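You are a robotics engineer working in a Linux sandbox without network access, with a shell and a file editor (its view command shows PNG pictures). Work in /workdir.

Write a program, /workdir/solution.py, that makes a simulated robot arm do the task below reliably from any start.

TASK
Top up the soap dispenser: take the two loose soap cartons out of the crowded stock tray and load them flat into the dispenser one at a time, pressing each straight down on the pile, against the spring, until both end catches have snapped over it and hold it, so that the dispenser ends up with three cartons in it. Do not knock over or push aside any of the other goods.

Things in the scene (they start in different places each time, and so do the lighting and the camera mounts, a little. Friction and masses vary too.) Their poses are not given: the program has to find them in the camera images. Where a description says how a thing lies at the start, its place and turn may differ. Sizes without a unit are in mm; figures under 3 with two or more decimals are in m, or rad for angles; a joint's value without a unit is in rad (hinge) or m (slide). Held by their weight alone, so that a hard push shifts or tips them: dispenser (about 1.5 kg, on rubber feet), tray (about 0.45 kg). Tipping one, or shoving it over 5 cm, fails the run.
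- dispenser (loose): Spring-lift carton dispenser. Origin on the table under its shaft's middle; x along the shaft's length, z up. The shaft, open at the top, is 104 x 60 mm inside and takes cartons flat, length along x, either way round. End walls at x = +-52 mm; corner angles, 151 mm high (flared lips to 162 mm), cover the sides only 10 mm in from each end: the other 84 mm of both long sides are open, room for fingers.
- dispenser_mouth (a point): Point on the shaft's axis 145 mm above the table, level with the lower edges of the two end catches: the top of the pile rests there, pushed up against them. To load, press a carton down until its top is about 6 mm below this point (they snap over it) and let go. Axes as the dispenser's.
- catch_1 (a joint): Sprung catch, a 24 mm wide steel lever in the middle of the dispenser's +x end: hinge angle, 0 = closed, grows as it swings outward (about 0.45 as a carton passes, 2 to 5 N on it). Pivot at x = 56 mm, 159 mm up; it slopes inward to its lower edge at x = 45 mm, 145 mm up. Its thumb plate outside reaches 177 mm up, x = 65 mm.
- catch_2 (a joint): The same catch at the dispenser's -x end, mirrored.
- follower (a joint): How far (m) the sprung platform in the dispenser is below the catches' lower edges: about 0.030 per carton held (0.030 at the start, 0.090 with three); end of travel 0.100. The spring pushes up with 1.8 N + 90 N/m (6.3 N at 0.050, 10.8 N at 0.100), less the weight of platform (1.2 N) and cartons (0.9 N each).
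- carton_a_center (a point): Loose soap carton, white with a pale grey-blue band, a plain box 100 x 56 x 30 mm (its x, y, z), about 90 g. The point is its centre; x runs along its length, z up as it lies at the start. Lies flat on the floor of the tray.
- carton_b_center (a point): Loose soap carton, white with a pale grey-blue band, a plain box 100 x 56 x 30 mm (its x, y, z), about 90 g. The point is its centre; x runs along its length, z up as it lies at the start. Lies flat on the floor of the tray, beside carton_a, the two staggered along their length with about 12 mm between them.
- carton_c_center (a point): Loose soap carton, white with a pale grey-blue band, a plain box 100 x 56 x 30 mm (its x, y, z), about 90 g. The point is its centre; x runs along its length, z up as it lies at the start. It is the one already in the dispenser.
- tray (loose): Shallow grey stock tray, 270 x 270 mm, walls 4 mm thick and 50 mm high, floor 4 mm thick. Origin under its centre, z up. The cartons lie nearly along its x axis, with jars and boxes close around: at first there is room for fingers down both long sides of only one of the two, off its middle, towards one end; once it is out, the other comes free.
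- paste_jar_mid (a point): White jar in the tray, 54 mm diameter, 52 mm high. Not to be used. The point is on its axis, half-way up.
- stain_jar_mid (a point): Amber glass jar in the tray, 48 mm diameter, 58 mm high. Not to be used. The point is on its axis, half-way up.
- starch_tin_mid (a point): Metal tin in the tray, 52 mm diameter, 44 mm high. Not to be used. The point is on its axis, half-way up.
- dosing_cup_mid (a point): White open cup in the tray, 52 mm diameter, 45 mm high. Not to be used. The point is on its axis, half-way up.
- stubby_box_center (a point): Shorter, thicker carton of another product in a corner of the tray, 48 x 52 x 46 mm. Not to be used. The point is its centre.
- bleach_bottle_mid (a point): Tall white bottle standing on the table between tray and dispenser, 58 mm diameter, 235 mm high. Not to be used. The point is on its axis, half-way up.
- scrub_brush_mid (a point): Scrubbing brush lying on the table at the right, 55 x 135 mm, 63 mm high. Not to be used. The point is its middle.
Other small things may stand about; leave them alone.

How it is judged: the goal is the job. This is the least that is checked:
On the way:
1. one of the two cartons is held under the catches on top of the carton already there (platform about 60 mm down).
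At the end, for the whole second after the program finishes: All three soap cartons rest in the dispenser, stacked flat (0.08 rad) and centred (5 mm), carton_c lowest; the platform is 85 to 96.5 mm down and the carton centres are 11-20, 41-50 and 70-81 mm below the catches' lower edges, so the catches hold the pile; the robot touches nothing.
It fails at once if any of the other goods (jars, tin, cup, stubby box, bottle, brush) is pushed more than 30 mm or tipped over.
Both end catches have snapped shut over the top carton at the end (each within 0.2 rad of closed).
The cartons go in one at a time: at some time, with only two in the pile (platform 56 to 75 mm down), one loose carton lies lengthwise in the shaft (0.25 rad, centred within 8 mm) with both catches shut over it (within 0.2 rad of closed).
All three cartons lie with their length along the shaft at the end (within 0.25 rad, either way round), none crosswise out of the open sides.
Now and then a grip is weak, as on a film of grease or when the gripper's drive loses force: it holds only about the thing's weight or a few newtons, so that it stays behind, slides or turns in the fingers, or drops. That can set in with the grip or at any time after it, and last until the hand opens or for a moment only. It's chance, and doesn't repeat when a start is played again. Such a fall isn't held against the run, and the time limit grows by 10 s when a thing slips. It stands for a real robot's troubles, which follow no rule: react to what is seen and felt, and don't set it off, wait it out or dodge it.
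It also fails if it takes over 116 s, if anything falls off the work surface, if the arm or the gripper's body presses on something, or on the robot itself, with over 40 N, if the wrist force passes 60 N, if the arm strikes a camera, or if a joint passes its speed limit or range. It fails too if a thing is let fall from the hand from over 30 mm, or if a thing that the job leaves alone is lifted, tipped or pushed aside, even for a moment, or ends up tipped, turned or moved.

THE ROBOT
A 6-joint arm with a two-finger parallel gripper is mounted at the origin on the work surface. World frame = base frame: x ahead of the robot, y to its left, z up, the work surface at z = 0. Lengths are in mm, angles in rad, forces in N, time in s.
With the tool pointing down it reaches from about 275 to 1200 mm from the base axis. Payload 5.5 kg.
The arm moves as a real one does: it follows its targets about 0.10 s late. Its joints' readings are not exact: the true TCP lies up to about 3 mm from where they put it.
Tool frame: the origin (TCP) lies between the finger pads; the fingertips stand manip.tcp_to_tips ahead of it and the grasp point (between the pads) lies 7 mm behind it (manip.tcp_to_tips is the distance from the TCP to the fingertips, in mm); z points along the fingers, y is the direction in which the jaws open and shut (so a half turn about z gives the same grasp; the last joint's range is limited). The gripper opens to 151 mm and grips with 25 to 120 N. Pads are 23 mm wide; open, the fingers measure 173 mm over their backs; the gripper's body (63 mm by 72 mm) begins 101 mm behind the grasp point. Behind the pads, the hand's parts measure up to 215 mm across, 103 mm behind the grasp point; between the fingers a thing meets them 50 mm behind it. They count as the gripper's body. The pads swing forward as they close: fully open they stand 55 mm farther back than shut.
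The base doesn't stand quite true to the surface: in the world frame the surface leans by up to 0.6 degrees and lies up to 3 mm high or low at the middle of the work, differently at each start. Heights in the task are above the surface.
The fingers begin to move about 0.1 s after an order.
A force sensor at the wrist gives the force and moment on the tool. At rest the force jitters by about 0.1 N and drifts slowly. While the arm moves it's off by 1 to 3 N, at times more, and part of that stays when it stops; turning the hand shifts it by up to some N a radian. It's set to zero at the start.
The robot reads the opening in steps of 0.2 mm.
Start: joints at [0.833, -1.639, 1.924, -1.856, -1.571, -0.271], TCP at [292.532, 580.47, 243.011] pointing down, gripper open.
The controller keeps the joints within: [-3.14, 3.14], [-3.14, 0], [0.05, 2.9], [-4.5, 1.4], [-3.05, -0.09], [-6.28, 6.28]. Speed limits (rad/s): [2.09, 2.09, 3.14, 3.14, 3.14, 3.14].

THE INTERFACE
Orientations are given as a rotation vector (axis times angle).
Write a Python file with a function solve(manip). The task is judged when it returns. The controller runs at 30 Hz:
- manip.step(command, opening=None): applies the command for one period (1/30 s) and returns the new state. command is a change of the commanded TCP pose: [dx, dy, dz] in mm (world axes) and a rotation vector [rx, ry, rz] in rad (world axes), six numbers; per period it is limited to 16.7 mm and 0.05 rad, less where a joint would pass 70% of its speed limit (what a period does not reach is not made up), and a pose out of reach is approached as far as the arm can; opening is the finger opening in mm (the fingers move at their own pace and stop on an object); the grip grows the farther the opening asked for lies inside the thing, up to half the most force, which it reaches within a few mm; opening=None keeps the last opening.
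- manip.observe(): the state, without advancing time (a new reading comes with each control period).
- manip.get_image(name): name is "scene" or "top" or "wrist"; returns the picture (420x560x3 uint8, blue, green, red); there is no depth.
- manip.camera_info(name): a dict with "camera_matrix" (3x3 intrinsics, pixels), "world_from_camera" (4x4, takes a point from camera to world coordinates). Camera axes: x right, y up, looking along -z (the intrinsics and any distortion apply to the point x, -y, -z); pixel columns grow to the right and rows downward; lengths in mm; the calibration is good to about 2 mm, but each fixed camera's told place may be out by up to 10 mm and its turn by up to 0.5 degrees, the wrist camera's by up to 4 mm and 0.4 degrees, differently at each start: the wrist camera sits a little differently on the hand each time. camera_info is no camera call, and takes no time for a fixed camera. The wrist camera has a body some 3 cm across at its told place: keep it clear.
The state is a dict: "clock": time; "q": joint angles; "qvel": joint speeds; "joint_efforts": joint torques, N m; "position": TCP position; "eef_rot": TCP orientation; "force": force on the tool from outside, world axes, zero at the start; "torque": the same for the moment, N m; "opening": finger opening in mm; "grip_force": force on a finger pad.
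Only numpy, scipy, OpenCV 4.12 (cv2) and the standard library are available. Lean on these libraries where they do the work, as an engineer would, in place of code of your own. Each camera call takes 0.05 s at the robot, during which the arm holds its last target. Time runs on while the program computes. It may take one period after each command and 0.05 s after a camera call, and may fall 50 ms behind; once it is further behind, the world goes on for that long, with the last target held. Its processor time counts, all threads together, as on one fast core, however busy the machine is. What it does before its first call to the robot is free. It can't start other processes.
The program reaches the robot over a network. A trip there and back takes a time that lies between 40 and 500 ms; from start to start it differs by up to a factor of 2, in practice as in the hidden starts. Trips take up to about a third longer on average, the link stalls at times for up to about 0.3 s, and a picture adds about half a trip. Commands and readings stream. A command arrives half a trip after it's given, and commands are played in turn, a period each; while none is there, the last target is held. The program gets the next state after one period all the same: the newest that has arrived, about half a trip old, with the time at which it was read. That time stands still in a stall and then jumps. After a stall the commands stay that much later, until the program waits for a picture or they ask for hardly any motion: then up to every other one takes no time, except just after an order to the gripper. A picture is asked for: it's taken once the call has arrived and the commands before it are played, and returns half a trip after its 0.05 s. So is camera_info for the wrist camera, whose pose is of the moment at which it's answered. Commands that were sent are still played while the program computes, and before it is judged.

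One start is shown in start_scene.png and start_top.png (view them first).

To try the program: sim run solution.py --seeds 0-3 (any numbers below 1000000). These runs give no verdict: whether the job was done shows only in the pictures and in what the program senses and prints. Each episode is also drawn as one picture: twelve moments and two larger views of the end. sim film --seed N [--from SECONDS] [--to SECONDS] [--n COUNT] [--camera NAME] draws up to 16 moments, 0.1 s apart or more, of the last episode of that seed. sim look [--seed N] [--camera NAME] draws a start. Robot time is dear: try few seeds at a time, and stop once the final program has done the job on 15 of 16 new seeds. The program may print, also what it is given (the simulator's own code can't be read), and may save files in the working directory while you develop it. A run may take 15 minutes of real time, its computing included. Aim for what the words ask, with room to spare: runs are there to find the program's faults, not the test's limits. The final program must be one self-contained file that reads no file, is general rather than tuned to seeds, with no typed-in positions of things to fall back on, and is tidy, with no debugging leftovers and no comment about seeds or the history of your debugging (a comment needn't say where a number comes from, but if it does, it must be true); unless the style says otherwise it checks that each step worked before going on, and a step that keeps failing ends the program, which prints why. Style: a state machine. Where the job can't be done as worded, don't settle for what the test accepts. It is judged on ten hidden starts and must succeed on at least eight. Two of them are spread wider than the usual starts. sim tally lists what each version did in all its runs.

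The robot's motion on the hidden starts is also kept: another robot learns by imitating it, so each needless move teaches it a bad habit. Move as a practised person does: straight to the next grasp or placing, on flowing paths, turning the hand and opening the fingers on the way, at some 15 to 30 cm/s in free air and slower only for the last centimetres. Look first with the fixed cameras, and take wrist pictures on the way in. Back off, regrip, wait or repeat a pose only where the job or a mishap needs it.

View /workdir/start_scene.png

View /workdir/start_top.png

```bash
cd /workdir; ls -la; sim --help; sim run --help; sim look --help; sim film --help; nproc; python3 -V
```

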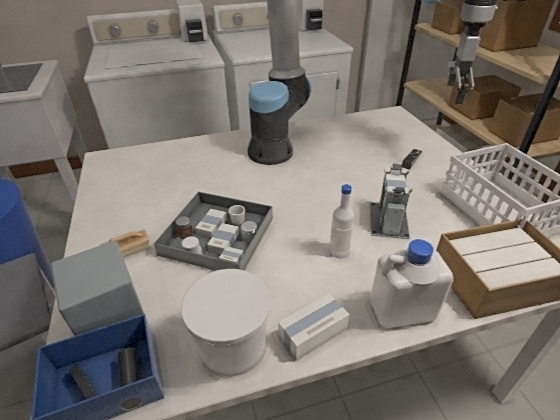

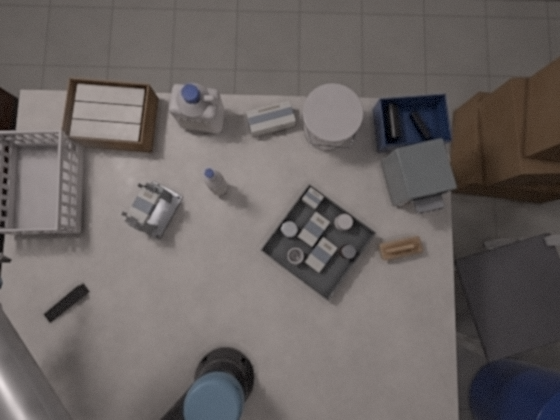

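```text
total 604
drwxr-xr-x  3 agent agent   4096 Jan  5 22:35 .
drwxr-xr-x 23 root  root    4096 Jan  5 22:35 ..
drwxr-xr-x  2 agent agent   4096 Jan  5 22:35 pics
-rw-r--r--  1 agent agent 322389 Jan  1  1970 start_scene.png
-rw-r--r--  1 agent agent 279632 Jan  1  1970 start_top.png
usage: sim [-h] {run,look,film,tally} ...

positional arguments:
  {run,look,film,tally}

options:
  -h, --help            show this help message and exit
usage: sim run [-h] [--seeds SEEDS] [--film] program

positional arguments:
  program

options:
  -h, --help     show this help message and exit
  --seeds SEEDS
  --film
usage: sim look [-h] [--seed SEED] [--camera CAMERA]

options:
  -h, --help       show this help message and exit
  --seed SEED
  --camera CAMERA
usage: sim film [-h] [--seed SEED] [--from START] [--to STOP] [--n N]
                [--camera CAMERA]

options:
  -h, --help       show this help message and exit
  --seed SEED
  --from START
  --to STOP
  --n N
  --camera CAMERA
4
Python 3.13.15
```

```bash
cd /workdir; for s in 0 1 2; do sim look --seed $s --camera top; done; sim look --seed 0 --camera wrist; sim look --seed 0; ls -la pics; sim tally; python3 -c "import matplotlib; print(1)"; pip list 2>/dev/null
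```

```text
picture: /workdir/pics/look_1.png
picture: /workdir/pics/look_2.png
picture: /workdir/pics/look_3.png
picture: /workdir/pics/look_4.png
picture: /workdir/pics/look_5.png
total 1484
drwxr-xr-x 2 agent agent   4096 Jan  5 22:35 .
drwxr-xr-x 3 agent agent   4096 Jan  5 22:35 ..
-rw-r--r-- 1 agent agent 279520 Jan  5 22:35 look_1.png
-rw-r--r-- 1 agent agent 279574 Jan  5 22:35 look_2.png
-rw-r--r-- 1 agent agent 284712 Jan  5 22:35 look_3.png
-rw-r--r-- 1 agent agent 337650 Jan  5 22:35 look_4.png
-rw-r--r-- 1 agent agent 318744 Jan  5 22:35 look_5.png
no runs yet
Traceback (most recent call last):
  File "<string>", line 1, in <module>
    import matplotlib; print(1)
    ^^^^^^^^^^^^^^^^^
ModuleNotFoundError: No module named 'matplotlib'
```

```bash
cd /workdir; mkdir -p d; cat > grab.py <<'E'
import numpy as np, cv2, pickle, time, os
def solve(manip):
    s=manip.observe(); out={'s':s}
    for n in ('top','scene','wrist'):
        out[n]=manip.get_image(n); out[n+'_i']=manip.camera_info(n)
        print(n, manip.observe()['clock'])
    k=len([f for f in os.listdir('/workdir/d') if f.startswith('st')])
    pickle.dump(out,open(f'/workdir/d/st_{int(time.time()*1000)%10**8}.pkl','wb'))
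    np.set_printoptions(precision=3,suppress=True)
    print(s, manip.tcp_to_tips, [x for x in dir(manip) if x[0]!='_'])
    for n in ('top','scene','wrist'): print(out[n+'_i'])
E
time sim run grab.py --seeds 0-1; ls d
```

View /workdir/pics/look_4.png

```text
seed 0: ran (2.99 s)
  peaks (forces smoothed over 0.04 s; joint_speed as a share of its limit): {'wrist_N': 0.04, 'joint_speed': 0.0}
  printed:
    top 0.325
    scene 0.7917
    wrist 1.5583
    {'clock': 0.0, 'q': array([ 0.833, -1.639,  1.924, -1.856, -1.571, -0.271]), 'qvel': array([ 0.001, -0.   , -0.001, -0.001, -0.001, -0.   ]), 'joint_efforts': array([ -0.027, -40.879, -47.086,  -4.518,  -0.018,   0.002]), 'position': array([292.531, 580.466, 243.008]), 'eef_rot': array([ 2.675,  1.647, -0.   ]), 'force': array([0., 0., 0.]), 'torque': array([-0.   , -0.001,  0.001]), 'grip_force': 0.0, 'opening': 150.696} 11.0 ['MotionError', 'camera_info', 'get_image', 'observe', 'step', 'tcp_to_tips']
    {'camera_matrix': array([[394.157,   0.   , 273.458],
           [  0.   , 394.157, 208.686],
           [  0.   ,   0.   ,   1.   ]]), 'world_from_camera': array([[  -0.01 ,    0.993,   -0.114,  392.598],
           [  -1.   ,   -0.011,   -0.003, -142.417],
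           [  -0.004,    0.114,    0.993, 1299.828],
           [   0.   ,    0.   ,    0.   ,    1.   ]])}
    {'camera_matrix': array([[380.15 ,   0.   , 275.975],
           [  0.   , 380.15 , 211.669],
           [  0.   ,   0.   ,   1.   ]]), 'world_from_camera': array([[   0.259,   -0.637,    0.726, 1311.22 ],
           [   0.966,    0.162,   -0.203, -346.879],
           [   0.012,    0.754,    0.657,  840.215],
           [   0.   ,    0.   ,    0.   ,    1.   ]])}
    {'camera_matrix': array([[328.508,   0.   , 279.572],
           [  0.   , 328.508, 212.238],
           [  0.   ,   0.   ,   1.   ]]), 'world_from_camera': array([[  0.893,   0.42 ,   0.162, 341.04 ],
           [ -0.45 ,   0.832,   0.323, 666.963],
           [  0.001,  -0.362,   0.932, 455.401],
           [  0.   ,   0.   ,   0.   ,   1.   ]])}
seed 1: ran (3.35 s)
  peaks (forces smoothed over 0.04 s; joint_speed as a share of its limit): {'wrist_N': 0.06, 'joint_speed': 0.0}
  printed:
    top 0.3917
    scene 0.95
    wrist 1.8833
    {'clock': 0.0, 'q': array([ 0.833, -1.639,  1.924, -1.856, -1.571, -0.271]), 'qvel': array([-0.   ,  0.   , -0.002,  0.   ,  0.   ,  0.001]), 'joint_efforts': array([ -0.445, -40.053, -47.242,  -4.549,  -0.019,   0.004]), 'position': array([292.532, 580.471, 243.009]), 'eef_rot': array([2.675, 1.647, 0.   ]), 'force': array([0., 0., 0.]), 'torque': array([0.014, 0.01 , 0.005]), 'grip_force': 0.0, 'opening': 150.696} 11.0 ['MotionError', 'camera_info', 'get_image', 'observe', 'step', 'tcp_to_tips']
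    {'camera_matrix': array([[394.157,   0.   , 273.458],
           [  0.   , 394.157, 208.686],
           [  0.   ,   0.   ,   1.   ]]), 'world_from_camera': array([[  -0.02 ,    0.993,   -0.115,  380.818],
           [  -1.   ,   -0.02 ,   -0.003, -122.378],
           [  -0.005,    0.115,    0.993, 1316.137],
           [   0.   ,    0.   ,    0.   ,    1.   ]])}
    {'camera_matrix': array([[380.15 ,   0.   , 275.975],
           [  0.   , 380.15 , 211.669],
           [  0.   ,   0.   ,   1.   ]]), 'world_from_camera': array([[   0.288,   -0.608,    0.74 , 1322.159],
           [   0.958,    0.177,   -0.227, -362.01 ],
           [   0.007,    0.774,    0.633,  790.053],
           [   0.   ,    0.   ,    0.   ,    1.   ]])}
    {'camera_matrix': array([[328.508,   0.   , 279.572],
           [  0.   , 328.508, 212.238],
           [  0.   ,   0.   ,   1.   ]]), 'world_from_camera': array([[  0.893,   0.42 ,   0.162, 341.04 ],
           [ -0.45 ,   0.832,   0.323, 666.963],
           [  0.001,  -0.362,   0.932, 455.402],
           [  0.   ,   0.   ,   0.   ,   1.   ]])}
2 run
st_88560353.pkl
st_88560545.pkl

real	0m4.847s
user	0m0.030s
sys	0m0.008s
```

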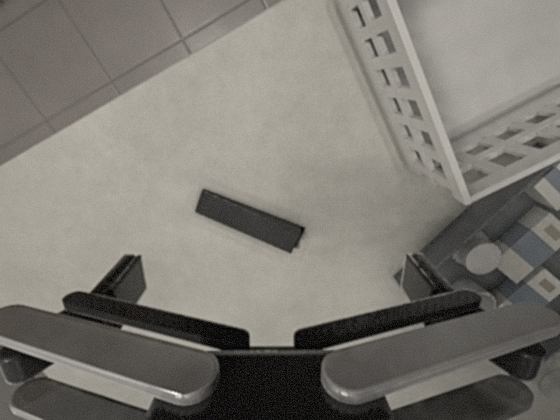

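```bash
cd /workdir; for s in 3 4 5 6 7 8 9 10 11; do sim look --seed $s --camera top; done >/dev/null; python3 -c "
import cv2,numpy as np
ims=[cv2.imread(f'pics/look_{i}.png') for i in [1,2,3]+list(range(6,15))]
cv2.imwrite('m.png',np.vstack([np.hstack(ims[i:i+3]) for i in range(0,12,3)]))"
```

View /workdir/m.png

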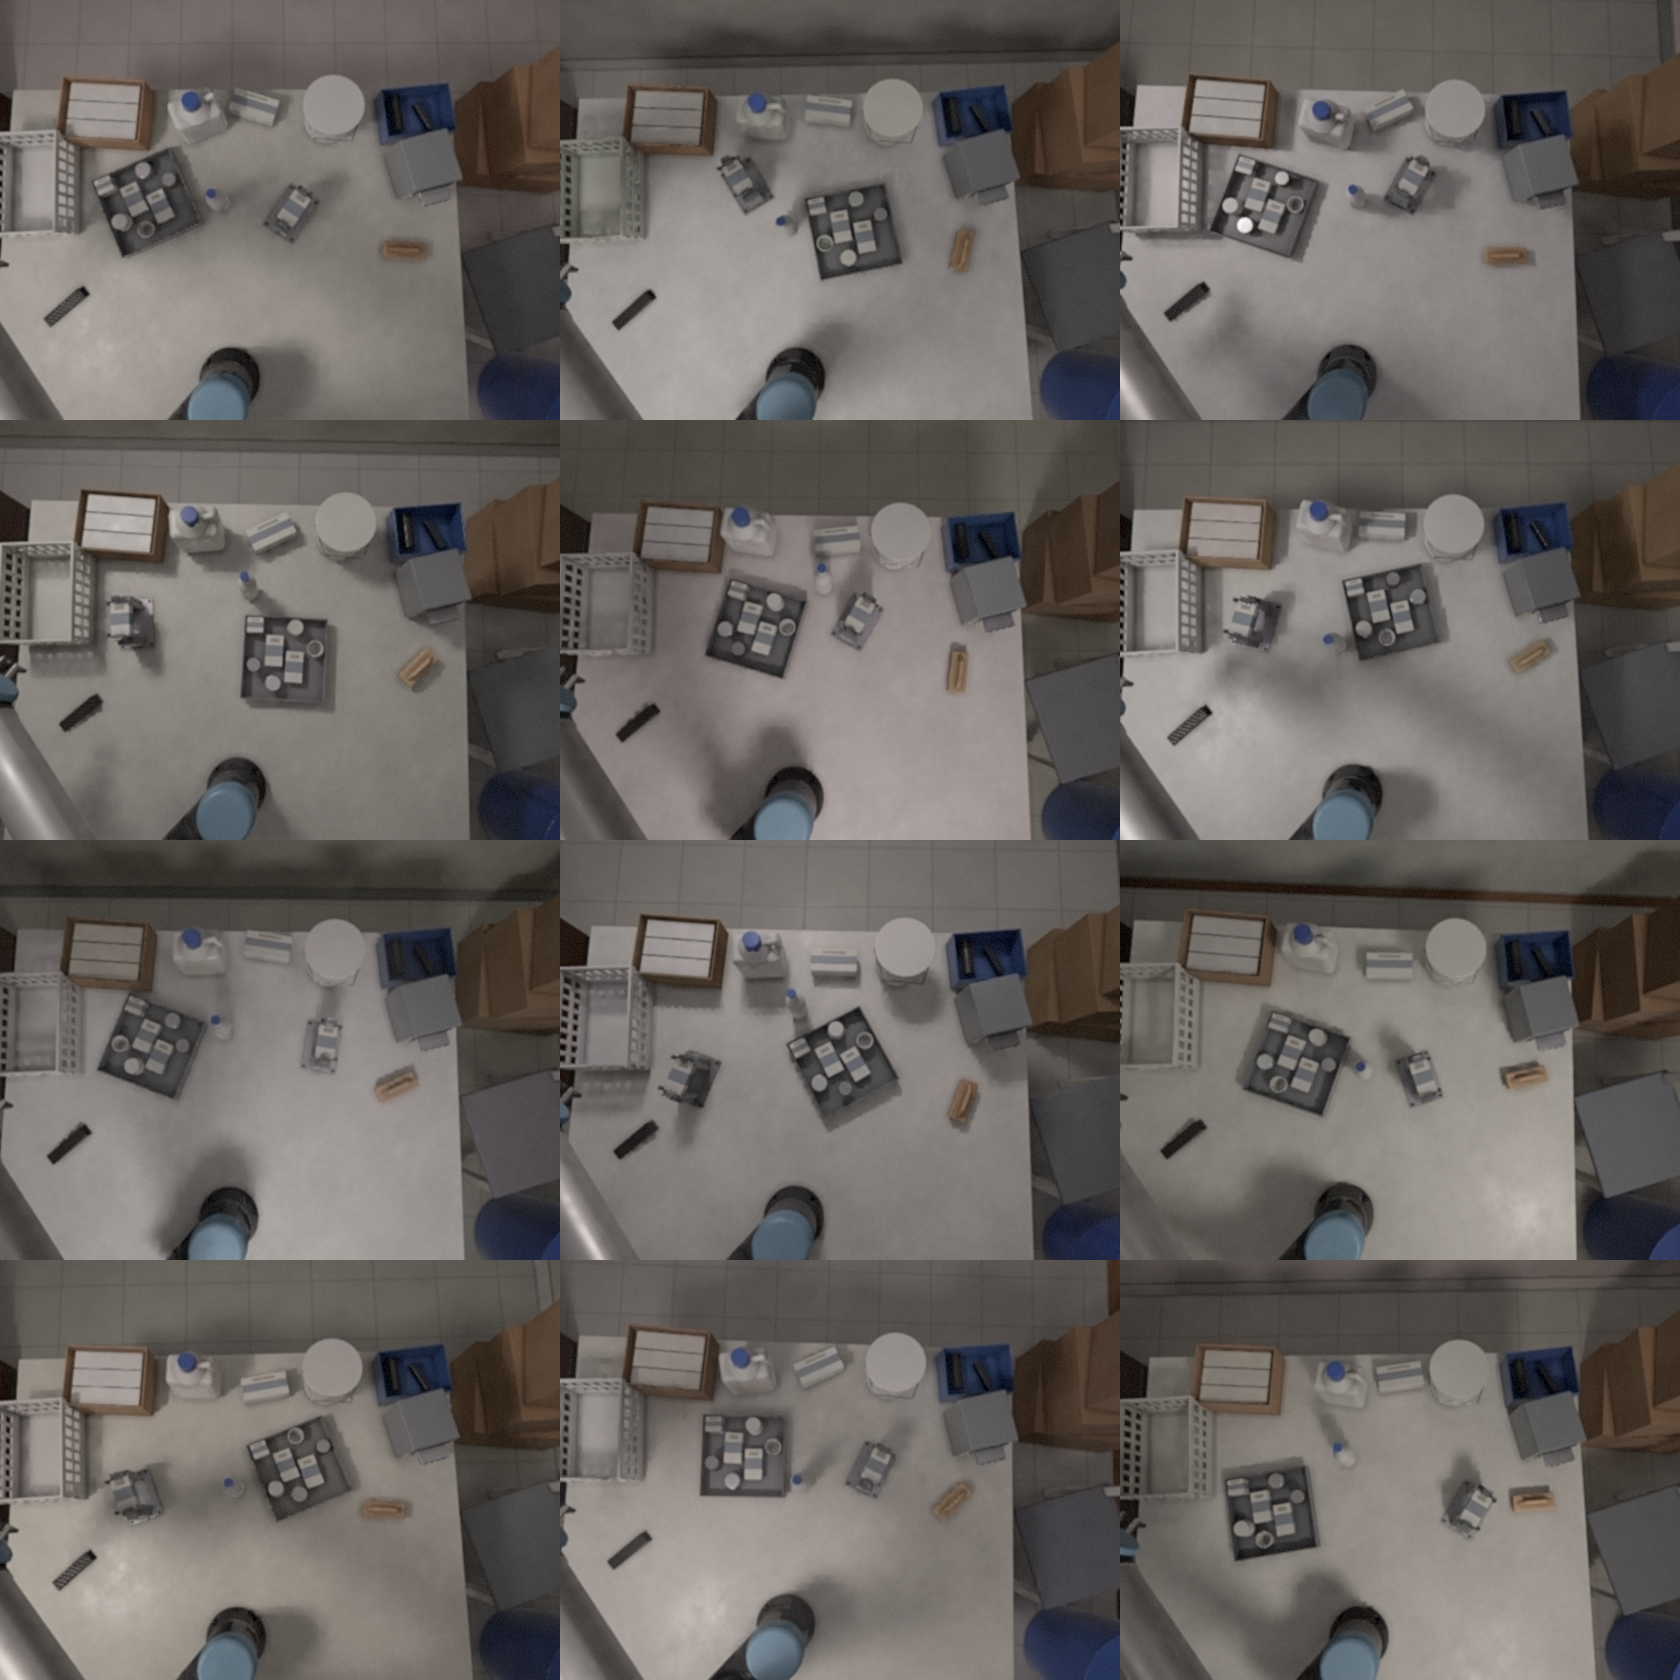

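```bash
cd /workdir; mv d/st_88560353.pkl d/s0.pkl; mv d/st_88560545.pkl d/s1.pkl; cat > u.py <<'E'
import numpy as np, cv2, pickle
from scipy.spatial.transform import Rotation as R
np.set_printoptions(precision=2,suppress=True,linewidth=160)
def proj(info,P):
    T=info['world_from_camera'];K=info['camera_matrix']
    c=(np.asarray(P,float)-T[:3,3])@T[:3,:3]*[1,-1,-1]
    return c[...,:2]/c[...,2:]*K[0,0]+K[:2,2]
def rect(img,info,c,yaw,z,half,res):
    u=np.arange(-half,half,res); X,Y=np.meshgrid(u,-u)
    P=np.stack([c[0]+X*np.cos(yaw)-Y*np.sin(yaw),c[1]+X*np.sin(yaw)+Y*np.cos(yaw),0*X+z],-1)
    m=proj(info,P).astype(np.float32)
    return cv2.remap(img,m[...,0],m[...,1],cv2.INTER_CUBIC)
def back(info,px,z):
    T=info['world_from_camera'];K=info['camera_matrix']
    d=T[:3,:3]@(np.r_[(np.array(px)-K[:2,2])/K[0,0],1]*[1,-1,-1])
    return T[:3,3]+d*(z-T[2,3])/d[2]
E
python3 -c "
from u import *
rows=[]
for s,a,b in ((0,(147,202),(293,209)),(1,(293,231),(178,178))):
    d=pickle.load(open(f'd/s{s}.pkl','rb'))
    A=back(d['top_i'],a,34);B=back(d['top_i'],b,145);print(A,B)
    rows.append(np.hstack([rect(d[n],d[n+'_i'],P,0,P[2],200,1) for P in (A,B) for n in('top','scene')]))
    T=np.eye(4);T[:3,:3]=R.from_rotvec(d['s']['eef_rot']).as_matrix();T[:3,3]=d['s']['position']
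    print(np.linalg.inv(T)@d['wrist_i']['world_from_camera'])
cv2.imwrite('m.png',np.vstack(rows))"
```

View /workdir/m.png

```text
[564.17 271.1   34.  ] [ 523.69 -196.7   145.  ]
[[  -0.      0.93    0.36   99.07]
 [   1.      0.     -0.      4.39]
 [  -0.      0.36   -0.93 -212.39]
 [   0.      0.      0.      1.  ]]
[ 455.21 -180.64   34.  ] [615.96 167.71 145.  ]
[[  -0.      0.93    0.36   99.07]
 [   1.      0.     -0.      4.4 ]
 [  -0.      0.36   -0.93 -212.39]
 [   0.      0.      0.      1.  ]]
```

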